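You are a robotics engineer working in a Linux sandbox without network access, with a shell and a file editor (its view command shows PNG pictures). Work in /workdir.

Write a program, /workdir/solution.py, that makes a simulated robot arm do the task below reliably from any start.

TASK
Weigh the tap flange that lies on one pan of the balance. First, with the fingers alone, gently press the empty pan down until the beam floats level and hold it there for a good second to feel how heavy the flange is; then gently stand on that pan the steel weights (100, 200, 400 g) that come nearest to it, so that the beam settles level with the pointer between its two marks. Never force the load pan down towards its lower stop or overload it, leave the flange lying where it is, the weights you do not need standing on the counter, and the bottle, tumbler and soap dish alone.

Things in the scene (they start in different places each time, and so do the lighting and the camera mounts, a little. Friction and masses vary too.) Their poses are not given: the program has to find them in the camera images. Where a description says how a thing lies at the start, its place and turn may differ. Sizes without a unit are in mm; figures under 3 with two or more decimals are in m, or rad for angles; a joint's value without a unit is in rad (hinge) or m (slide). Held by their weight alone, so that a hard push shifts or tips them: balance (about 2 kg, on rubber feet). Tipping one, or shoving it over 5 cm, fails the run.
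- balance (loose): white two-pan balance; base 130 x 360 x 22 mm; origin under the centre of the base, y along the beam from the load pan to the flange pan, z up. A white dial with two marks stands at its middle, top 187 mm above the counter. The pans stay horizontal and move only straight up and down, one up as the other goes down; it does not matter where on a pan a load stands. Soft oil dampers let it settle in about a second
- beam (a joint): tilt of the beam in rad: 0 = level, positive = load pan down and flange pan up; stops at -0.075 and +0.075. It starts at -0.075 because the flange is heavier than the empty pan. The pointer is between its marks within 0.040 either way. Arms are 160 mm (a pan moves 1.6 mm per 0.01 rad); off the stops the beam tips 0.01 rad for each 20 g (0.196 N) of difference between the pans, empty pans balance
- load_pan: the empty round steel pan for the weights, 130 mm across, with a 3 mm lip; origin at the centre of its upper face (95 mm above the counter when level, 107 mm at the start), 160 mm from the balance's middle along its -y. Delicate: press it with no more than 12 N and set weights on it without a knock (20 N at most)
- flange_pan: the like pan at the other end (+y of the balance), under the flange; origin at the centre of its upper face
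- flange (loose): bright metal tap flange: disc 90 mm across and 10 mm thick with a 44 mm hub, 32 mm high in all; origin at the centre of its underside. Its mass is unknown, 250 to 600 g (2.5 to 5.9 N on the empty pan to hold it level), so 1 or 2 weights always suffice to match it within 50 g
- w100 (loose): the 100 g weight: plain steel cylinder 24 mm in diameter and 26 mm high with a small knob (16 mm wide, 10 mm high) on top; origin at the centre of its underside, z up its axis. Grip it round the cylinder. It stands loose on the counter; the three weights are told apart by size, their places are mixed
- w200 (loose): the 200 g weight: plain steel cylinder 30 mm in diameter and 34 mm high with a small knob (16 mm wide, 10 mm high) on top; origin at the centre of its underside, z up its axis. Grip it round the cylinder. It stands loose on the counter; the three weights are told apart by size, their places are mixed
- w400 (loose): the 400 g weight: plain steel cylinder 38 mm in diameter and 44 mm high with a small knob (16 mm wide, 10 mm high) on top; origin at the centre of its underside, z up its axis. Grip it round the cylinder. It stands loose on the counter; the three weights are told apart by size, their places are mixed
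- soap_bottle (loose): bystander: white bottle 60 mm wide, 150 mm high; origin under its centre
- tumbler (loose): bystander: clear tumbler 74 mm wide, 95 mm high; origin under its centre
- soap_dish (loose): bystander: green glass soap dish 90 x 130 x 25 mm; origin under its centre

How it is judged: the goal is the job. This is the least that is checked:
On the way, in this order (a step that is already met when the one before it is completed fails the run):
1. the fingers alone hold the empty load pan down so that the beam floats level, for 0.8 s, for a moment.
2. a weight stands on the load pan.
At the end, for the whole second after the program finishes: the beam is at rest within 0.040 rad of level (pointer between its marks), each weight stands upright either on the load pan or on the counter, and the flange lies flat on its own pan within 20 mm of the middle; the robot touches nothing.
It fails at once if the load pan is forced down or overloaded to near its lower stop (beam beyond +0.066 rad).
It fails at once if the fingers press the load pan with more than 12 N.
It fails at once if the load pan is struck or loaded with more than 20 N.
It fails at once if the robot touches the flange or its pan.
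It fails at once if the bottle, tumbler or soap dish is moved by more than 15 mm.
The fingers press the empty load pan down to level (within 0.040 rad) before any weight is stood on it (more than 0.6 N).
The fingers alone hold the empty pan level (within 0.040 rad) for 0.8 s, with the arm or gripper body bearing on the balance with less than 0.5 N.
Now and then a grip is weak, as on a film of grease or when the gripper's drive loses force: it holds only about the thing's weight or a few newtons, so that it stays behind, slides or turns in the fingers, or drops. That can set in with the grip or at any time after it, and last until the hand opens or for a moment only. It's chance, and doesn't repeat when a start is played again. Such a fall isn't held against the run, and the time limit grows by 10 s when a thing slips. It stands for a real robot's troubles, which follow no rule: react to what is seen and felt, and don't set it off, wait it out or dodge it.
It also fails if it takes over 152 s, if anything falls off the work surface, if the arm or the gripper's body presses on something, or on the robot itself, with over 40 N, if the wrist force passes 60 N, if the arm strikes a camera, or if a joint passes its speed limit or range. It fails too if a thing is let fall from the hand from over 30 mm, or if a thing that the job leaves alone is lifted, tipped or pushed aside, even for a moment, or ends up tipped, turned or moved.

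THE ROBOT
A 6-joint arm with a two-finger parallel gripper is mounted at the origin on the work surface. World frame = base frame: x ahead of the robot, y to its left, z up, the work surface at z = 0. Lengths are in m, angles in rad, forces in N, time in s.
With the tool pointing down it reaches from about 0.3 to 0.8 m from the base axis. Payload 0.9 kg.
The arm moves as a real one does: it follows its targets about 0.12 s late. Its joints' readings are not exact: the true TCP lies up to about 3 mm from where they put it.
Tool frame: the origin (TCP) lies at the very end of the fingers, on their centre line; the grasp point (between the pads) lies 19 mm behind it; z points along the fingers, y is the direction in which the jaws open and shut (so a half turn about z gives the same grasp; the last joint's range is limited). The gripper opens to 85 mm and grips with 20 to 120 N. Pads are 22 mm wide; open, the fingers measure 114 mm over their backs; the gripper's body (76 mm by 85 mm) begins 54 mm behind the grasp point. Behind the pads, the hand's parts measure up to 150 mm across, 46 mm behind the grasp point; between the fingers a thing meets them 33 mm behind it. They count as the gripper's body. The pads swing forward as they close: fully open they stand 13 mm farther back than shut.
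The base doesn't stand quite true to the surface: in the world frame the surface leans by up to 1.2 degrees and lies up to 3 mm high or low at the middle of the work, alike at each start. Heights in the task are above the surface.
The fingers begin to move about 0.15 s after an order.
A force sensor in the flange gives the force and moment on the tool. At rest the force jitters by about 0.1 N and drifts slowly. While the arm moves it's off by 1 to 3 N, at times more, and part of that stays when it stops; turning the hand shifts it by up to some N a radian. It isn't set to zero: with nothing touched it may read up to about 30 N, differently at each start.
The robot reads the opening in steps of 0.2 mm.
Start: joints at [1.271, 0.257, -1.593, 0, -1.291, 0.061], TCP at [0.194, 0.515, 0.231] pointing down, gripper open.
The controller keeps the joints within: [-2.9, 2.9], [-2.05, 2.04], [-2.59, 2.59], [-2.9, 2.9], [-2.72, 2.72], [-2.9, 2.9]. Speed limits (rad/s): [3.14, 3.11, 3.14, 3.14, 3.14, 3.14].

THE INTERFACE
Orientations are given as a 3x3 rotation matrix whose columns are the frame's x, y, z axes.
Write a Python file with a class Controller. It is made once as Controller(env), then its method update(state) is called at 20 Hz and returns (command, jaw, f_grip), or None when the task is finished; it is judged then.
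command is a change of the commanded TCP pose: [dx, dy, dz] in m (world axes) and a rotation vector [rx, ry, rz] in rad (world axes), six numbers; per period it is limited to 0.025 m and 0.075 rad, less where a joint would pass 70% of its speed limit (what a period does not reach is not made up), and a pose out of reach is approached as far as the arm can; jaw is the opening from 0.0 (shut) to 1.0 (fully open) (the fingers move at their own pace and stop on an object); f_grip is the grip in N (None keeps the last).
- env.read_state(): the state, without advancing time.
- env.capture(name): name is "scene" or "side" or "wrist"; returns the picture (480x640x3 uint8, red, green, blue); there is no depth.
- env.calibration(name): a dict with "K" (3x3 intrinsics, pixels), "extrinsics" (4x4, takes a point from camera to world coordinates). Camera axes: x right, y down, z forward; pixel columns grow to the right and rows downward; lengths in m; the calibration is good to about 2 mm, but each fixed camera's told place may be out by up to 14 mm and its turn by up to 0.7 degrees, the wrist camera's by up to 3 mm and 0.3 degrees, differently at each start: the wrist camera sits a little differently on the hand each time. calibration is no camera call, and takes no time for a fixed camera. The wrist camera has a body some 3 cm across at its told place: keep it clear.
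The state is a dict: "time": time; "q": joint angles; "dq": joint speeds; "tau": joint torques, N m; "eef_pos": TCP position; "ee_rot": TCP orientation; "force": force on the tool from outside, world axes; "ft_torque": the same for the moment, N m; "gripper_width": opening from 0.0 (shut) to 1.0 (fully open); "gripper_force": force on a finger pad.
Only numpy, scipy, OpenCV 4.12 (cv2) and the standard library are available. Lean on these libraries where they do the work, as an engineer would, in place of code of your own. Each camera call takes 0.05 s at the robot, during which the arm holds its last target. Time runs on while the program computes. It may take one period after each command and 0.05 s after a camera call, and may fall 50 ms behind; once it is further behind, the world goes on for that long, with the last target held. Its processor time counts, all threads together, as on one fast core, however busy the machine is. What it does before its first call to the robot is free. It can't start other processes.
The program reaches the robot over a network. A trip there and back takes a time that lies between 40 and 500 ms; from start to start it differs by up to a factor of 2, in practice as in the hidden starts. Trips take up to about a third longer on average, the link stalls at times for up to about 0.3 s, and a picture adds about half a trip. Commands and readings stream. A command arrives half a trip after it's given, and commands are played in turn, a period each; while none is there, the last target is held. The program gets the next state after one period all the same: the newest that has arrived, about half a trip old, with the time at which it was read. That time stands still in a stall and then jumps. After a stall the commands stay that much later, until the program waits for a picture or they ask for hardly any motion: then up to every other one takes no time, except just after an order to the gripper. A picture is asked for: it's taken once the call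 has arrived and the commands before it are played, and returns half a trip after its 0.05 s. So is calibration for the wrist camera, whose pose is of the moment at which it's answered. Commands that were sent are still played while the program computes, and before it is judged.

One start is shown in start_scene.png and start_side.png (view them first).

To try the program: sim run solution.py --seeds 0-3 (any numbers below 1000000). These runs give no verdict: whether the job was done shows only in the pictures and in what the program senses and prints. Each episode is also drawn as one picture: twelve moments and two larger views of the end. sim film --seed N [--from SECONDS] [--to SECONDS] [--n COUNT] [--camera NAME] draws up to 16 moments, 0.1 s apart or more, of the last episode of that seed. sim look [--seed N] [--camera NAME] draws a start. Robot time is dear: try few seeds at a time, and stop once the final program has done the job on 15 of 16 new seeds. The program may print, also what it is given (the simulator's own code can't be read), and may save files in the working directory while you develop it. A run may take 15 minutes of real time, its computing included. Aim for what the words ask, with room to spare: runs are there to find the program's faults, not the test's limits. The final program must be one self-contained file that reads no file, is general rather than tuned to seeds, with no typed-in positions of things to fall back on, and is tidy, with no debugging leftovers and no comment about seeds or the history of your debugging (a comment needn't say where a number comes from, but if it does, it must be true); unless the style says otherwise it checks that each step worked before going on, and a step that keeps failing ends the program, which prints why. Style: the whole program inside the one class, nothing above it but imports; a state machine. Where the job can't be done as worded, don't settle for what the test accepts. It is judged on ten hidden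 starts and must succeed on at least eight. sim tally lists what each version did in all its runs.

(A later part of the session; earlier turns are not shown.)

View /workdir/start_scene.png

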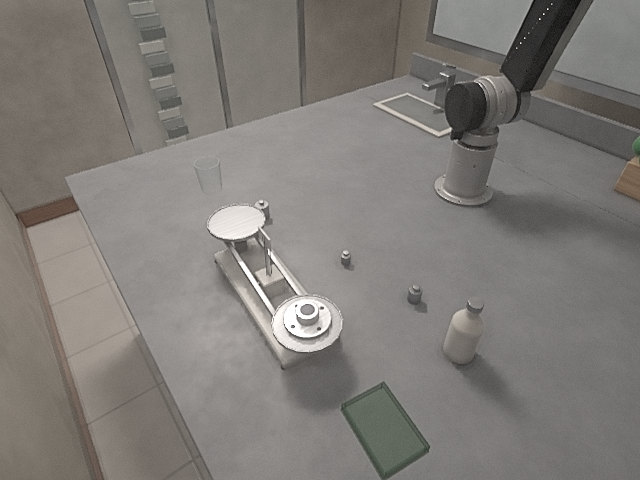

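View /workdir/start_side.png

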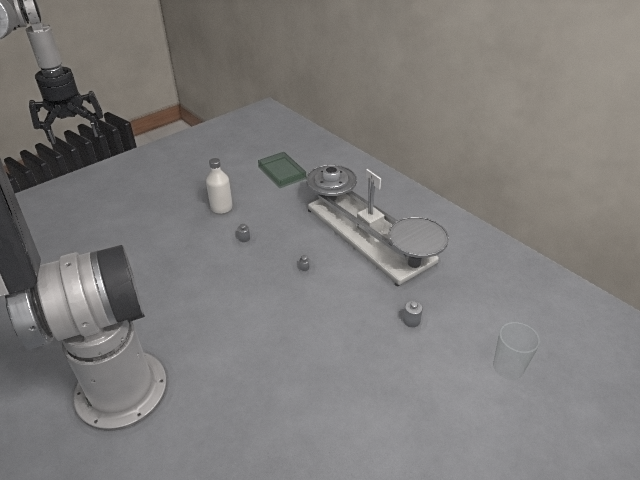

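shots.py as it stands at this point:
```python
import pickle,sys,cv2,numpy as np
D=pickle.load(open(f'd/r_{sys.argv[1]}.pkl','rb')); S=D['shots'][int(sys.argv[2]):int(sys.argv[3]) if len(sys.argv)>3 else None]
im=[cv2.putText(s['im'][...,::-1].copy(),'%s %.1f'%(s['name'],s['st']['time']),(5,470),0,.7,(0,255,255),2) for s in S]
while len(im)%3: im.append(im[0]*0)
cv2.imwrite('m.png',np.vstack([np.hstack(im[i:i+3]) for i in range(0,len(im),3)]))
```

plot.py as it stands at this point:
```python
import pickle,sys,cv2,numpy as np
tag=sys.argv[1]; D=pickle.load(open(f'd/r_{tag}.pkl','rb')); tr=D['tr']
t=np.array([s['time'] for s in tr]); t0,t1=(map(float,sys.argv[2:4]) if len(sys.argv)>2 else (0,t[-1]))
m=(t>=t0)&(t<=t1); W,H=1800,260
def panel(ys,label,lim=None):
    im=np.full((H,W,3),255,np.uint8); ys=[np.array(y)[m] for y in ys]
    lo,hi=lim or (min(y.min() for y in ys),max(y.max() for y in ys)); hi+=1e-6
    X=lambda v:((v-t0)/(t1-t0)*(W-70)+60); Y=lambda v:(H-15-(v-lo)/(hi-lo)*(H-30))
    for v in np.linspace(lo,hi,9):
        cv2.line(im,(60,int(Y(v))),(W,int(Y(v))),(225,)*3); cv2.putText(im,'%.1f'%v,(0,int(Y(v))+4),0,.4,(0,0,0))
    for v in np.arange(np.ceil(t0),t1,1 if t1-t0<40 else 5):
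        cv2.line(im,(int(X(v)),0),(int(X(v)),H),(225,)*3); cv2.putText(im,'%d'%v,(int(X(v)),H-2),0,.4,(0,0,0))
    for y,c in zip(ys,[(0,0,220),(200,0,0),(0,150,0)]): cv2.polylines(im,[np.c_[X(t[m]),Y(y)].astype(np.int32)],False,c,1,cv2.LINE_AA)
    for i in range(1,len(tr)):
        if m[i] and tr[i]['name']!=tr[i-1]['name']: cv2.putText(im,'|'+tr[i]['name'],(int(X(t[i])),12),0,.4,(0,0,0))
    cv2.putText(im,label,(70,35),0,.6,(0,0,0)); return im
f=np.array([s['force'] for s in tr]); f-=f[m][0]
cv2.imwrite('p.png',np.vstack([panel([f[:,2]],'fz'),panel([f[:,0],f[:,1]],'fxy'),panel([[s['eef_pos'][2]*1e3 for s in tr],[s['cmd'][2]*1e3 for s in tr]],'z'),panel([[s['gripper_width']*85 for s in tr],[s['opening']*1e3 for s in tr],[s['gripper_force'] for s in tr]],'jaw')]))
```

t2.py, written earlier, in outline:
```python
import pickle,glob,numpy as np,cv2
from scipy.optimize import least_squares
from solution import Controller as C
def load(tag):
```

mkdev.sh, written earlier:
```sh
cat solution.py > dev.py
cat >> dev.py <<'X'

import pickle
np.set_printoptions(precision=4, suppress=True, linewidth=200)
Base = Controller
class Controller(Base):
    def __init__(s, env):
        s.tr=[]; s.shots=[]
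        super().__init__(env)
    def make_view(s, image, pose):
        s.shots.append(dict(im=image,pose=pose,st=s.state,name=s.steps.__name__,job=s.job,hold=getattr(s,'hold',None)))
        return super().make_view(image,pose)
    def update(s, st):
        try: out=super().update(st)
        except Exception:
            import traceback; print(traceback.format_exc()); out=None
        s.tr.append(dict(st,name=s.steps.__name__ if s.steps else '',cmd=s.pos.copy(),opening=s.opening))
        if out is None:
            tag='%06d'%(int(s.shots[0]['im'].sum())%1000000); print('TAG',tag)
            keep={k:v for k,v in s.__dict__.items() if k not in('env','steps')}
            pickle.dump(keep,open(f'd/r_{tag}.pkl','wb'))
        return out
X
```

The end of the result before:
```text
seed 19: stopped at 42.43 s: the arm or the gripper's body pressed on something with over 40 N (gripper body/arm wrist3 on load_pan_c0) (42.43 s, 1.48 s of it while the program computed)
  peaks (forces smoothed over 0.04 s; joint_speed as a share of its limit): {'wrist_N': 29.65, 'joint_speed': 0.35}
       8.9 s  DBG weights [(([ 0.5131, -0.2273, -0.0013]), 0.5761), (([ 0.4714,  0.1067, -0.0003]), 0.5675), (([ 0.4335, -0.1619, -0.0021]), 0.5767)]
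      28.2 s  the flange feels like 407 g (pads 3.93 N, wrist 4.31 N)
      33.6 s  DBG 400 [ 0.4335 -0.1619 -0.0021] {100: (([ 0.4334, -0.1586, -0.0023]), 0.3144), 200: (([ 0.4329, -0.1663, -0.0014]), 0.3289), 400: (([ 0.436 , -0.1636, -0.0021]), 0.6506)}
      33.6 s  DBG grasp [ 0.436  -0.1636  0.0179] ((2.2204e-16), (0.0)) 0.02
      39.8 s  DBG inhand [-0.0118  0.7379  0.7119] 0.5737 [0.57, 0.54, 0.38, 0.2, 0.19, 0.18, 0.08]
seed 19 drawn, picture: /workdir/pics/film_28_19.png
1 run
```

```bash
cd /workdir; cat > mktest.sh <<'E'
# recovery test: the first weight is deliberately laid on its side on the counter
sh mkdev.sh; cp dev.py topple.py
cat >> topple.py <<X

Dev = Controller
class Controller(Dev):
    done = False
    def carry(s):
        if s.done: return (yield from super().carry())
        s.done = True
        aim = ($1, $2)
        for spot in s.free_spots():
            if all(s.roomiest([(spot+[0,0,z], (aim[0], aim[1]*k))], spot)[2] > .015 for k,z in ((0,.05),(.3,.05),(.6,.04),(1,.03))): break
        else: print('TEST no spot'); return None
        yield from s.travel(spot+[0,0,.05], (aim[0], 0.0), .2)
        yield from s.move(spot+[0,0,.05], (aim[0], 0.0), .2)
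        yield from s.move(spot+[0,0,.03], aim, .2)
        yield from s.settle()
        yield from s.let_go()
        return s.retry("search", "TEST toppled")
X
E
cat > f.sh <<'E'
grep -v -e bystander -e printed| sed 's/np.float64//g; s/array//g; s/\([0-9]\.[0-9]\{4\}\)[0-9]*/\1/g'
E
sh mktest.sh -1.4 0.9; sim run topple.py --seeds 19 | sh f.sh
```

```text
seed 19: ran (130.76 s, 3.79 s of it while the program computed)
  peaks (forces smoothed over 0.04 s; joint_speed as a share of its limit): {'wrist_N': 17.92, 'joint_speed': 0.68}
       8.9 s  DBG weights [(([ 0.5131, -0.2273, -0.0013]), 0.5761), (([ 0.4714,  0.1067, -0.0003]), 0.5675), (([ 0.4335, -0.1619, -0.0021]), 0.5767)]
      28.3 s  the flange feels like 406 g (pads 3.92 N, wrist 4.19 N)
      33.6 s  DBG 400 [ 0.4335 -0.1619 -0.0021] {100: (([ 0.4331, -0.1587, -0.0023]), 0.3343), 200: (([ 0.433 , -0.1662, -0.0012]), 0.3321), 400: (([ 0.4361, -0.1636, -0.0019]), 0.6498)}
      33.6 s  DBG grasp [ 0.4361 -0.1636  0.0181] ((2.2204e-16), (0.0)) 0.02
      39.8 s  DBG inhand [-0.0623  0.7346  0.5554] 0.5854 [0.59, 0.56, 0.42, 0.2, 0.23, 0.16, 0.09]
      44.9 s  trying again: TEST toppled
      55.2 s  DBG weights [(([ 0.5125, -0.2275, -0.0021]), 0.5509), (([ 0.4711,  0.107 , -0.0012]), 0.5547), (([ 0.4115, -0.146 ,  0.0169, -1.064 ]), 0.2872)]
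      61.7 s  DBG 400 [ 0.4115 -0.146   0.0169 -1.064 ] {100: (([ 0.4031, -0.1559,  0.0153, -1.0547]), 0.0344), 200: (([ 0.4095, -0.1558,  0.0162, -1.096 ]), 0.0546), 400: (([ 0.4155, -0.1562,  0.0172, -1.0727]), 0.1702)}
      61.7 s  trying again: the 400 g weight is not where it was seen
      70.7 s  DBG weights [(([ 0.5127, -0.2278, -0.0035]), 0.5569), (([ 0.4713,  0.1067, -0.0005]), 0.5462), (([ 0.4199, -0.1402,  0.018 , -1.3392]), 0.2901)]
      77.3 s  DBG 400 [ 0.4199 -0.1402  0.018  -1.3392] {100: (([ 0.417 , -0.1526,  0.0223, -1.3894]), 0.0784), 200: (([ 0.4223, -0.152 ,  0.0165, -1.423 ]), 0.1735), 400: (([ 0.4269, -0.1507,  0.0189, -1.3728]), 0.3068)}
      77.3 s  DBG grasp [ 0.4304 -0.1683  0.022 ] ((-1.3727), 0.7853) 0.0179
      84.4 s  DBG inhand [-0.0304  3.7678  0.1972] 0.6979 [0.7, 0.27, 0.07, 0.09, 0.18, 0.08, 0.05]
      84.4 s  DBG release [ 0.6208 -0.0917  0.1036] [ 0.6221 -0.0901  0.1275] ((0.78), (-0.7853)) 0.02
      92.3 s  DBG inhand [-0.7315 -0.7391 -8.2058] 0.1964 [0.14, 0.18, 0.18, 0.2, 0.12, 0.12, 0.1]
     103.9 s  trying again: the 400 g weight was not held well and is put down
     110.3 s  DBG 400 [ 0.4577 -0.0933 -0.0013] {100: (([ 0.4581, -0.085 , -0.0013]), 0.3651), 200: (([ 0.4626, -0.0919, -0.0002]), 0.3493), 400: (([ 0.4607, -0.0906, -0.0013]), 0.6031)}
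     110.3 s  DBG grasp [ 0.4607 -0.0906  0.0186] ((2.2204e-16), (0.0)) 0.02
     116.4 s  DBG inhand [-0.0015 -0.099   0.6944] 0.5244 [0.52, 0.46, 0.33, 0.16, 0.21, 0.1, 0.07]
     116.4 s  DBG release [ 0.6208 -0.0917  0.1036] [ 0.6209 -0.0925  0.1242] ((2.2204e-16), (0.0)) 0.02
     121.3 s  DBG inhand [0.3102 0.0021 1.0347] 0.5499 [0.55, 0.5, 0.32, 0.09, 0.15, 0.11, 0.05]
     121.3 s  DBG contact [ 0.6209 -0.0925  0.1242] True
     125.8 s  the 400 g weight is set on the pan
     129.1 s  DBG onpan 400 [ 0.6208 -0.0917  0.092 ] [ 0.62   -0.0938  0.0979] 0.5367 match 0.9333
     129.1 s  done: 400 g on the pan, beam at -0.002 rad
    TAG 256689
seed 19 drawn, picture: /workdir/pics/film_29_19.png
1 run
```

```bash
cd /workdir; cp d/r_256689.pkl d/r_top1.pkl; python3 shots.py top1 8 21; python3 plot.py top1 76 106; python3 -c "
import pickle,numpy as np
np.set_printoptions(precision=2,suppress=True,linewidth=200)
tr=pickle.load(open('d/r_top1.pkl','rb'))['tr']
for s in tr[::6]:
  if np.abs(s['dq']).max()>1.2: print(s['time'],s['name'],s['q'],s['dq'])"
```

View /workdir/m.png

View /workdir/p.png

```text
87.7667 carry [-0.18  0.02 -2.22  0.15 -0.63 -0.41] [-0.24 -0.26 -0.33  0.95  0.52 -1.82]
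88.0583 carry [-0.29 -0.02 -2.28  0.51 -0.57 -1.03] [-0.46 -0.   -0.06  1.34 -0.03 -2.13]
88.35 carry [-0.44  0.02 -2.28  0.85 -0.67 -1.61] [-0.45  0.24  0.04  0.81 -0.5  -1.54]
106.2333 locate_weight [-0.44 -0.06 -2.13  0.49 -0.83 -1.17] [ 0.52  0.   -0.   -1.3   0.21  1.98]
106.525 locate_weight [-0.32 -0.   -2.09  0.15 -0.86 -0.63] [ 0.24  0.37  0.29 -0.81 -0.39  1.42]
```

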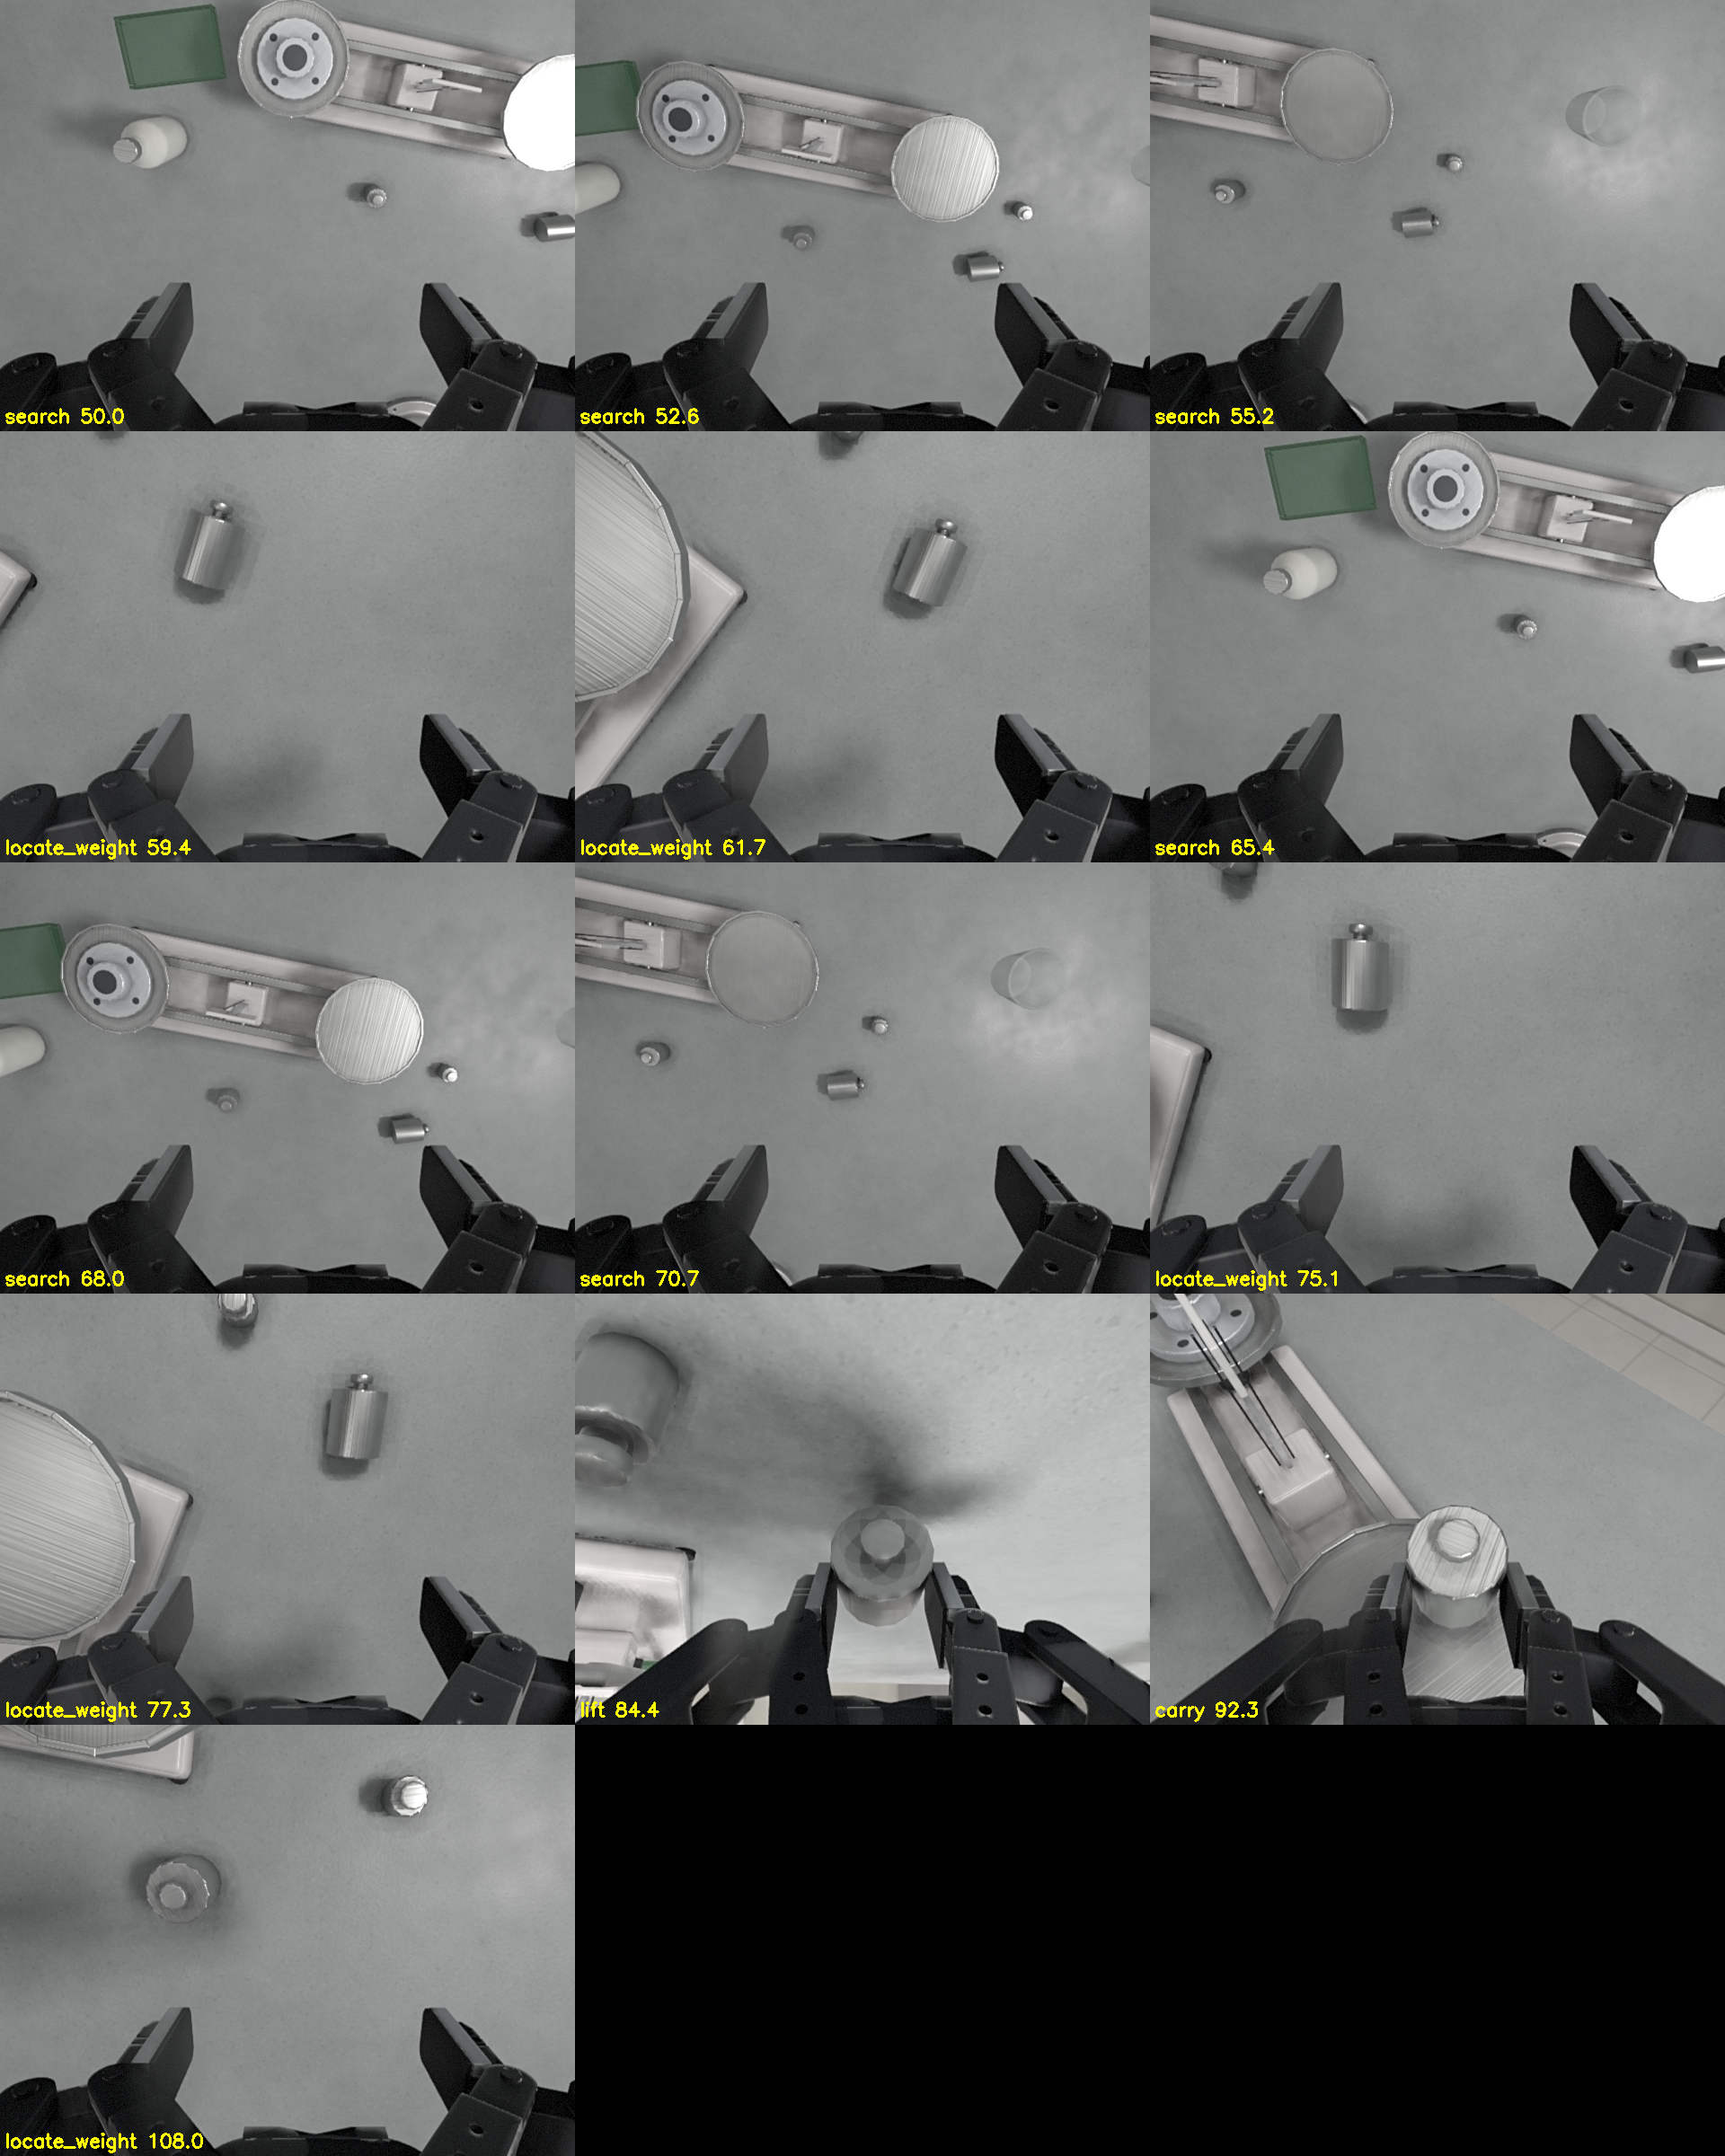

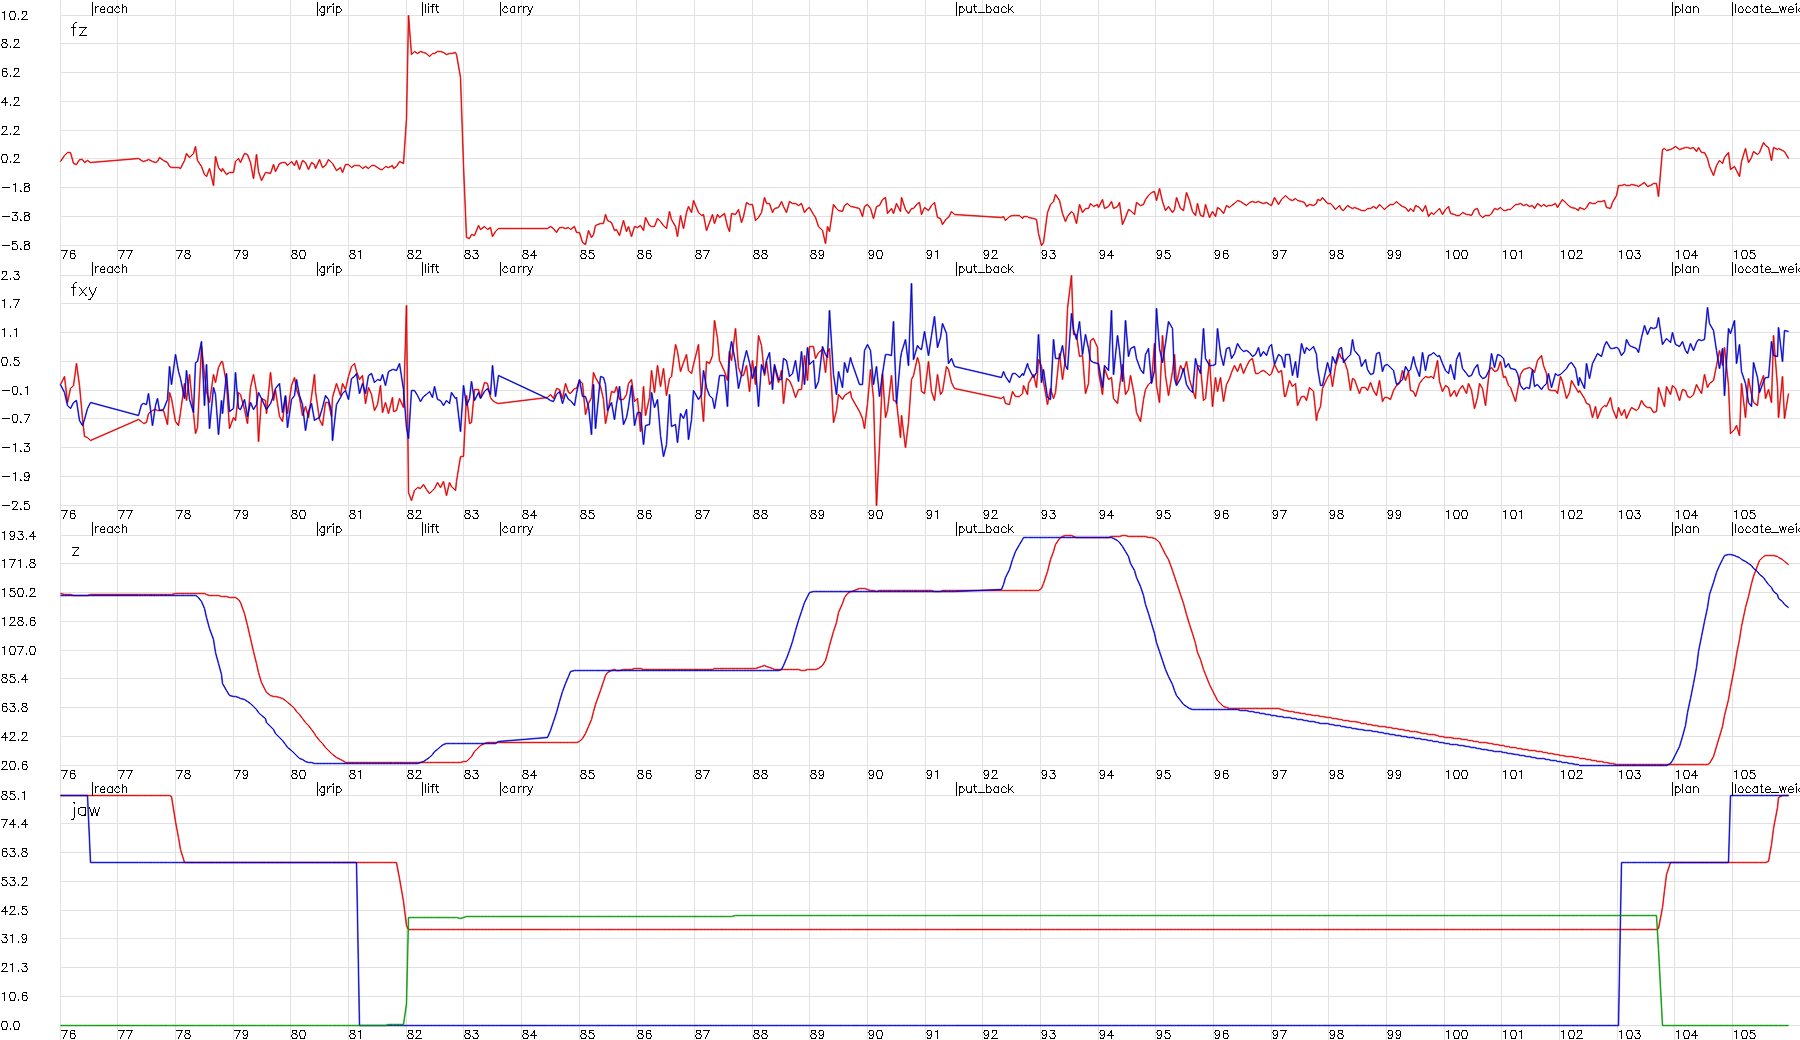

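```bash
cd /workdir; cat > t4.py <<'E'
from t2 import *
c=load('top1'); S=c.shots; out=[]
for i in (9,10,11,12,14,15,16,17):
    v=c.make_view(S[i]['im'],S[i]['pose']); sh=c.shapes[400]
    fits=c.scan([v],sh,np.array([.428,-.172,-.001]))
    p,sc=c.best_of(fits); print(i,round(S[i]['st']['time'],1),p,round(sc,2),[round(f[1],2) for f in fits])
    q=c.project(v,np.array([.428,-.172,.02])).astype(int); h=30 if S[i]['name']=='search' else 75; k=225/h
    M=np.array([[k,0,225-k*q[0]],[0,k,225-k*q[1]]]); im=cv2.warpAffine(S[i]['im'][...,::-1],M,(450,450),flags=cv2.INTER_CUBIC)
    if p is not None:
      for x in c.drawn(v,sh,p)[1]: cv2.circle(im,tuple((M@np.r_[x,1]).astype(int)),1,(0,0,255),-1)
    out.append(im)
cv2.imwrite('m.png',np.vstack([np.hstack(out[:4]),np.hstack(out[4:])]))
E
python3 t4.py
```

View /workdir/m.png

```text
9 52.6 [ 0.4145 -0.1504  0.0171 -1.4109] 0.59 [0.24, 0.59, 0.42]
10 55.2 [ 0.4176 -0.1516  0.017  -1.4134] 0.46 [0.23, 0.46, 0.36]
11 59.4 [ 0.4228 -0.1971  0.0138  1.7818] 0.4 [0.37, 0.4]
12 61.7 [ 0.4169 -0.152   0.0169 -1.4038] 0.69 [0.24, 0.69, 0.33]
14 68.0 [ 0.4149 -0.1498  0.0172 -1.413 ] 0.6 [0.23, 0.44, 0.6]
15 70.7 [ 0.4177 -0.1517  0.0171 -1.4163] 0.49 [0.26, 0.4, 0.49]
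16 75.1 [ 0.4244 -0.1966  0.0183  1.756 ] 0.48 [0.44, 0.48]
17 77.3 [ 0.4207 -0.151   0.0152 -1.3401] 0.43 [0.19, 0.43, 0.39]
```

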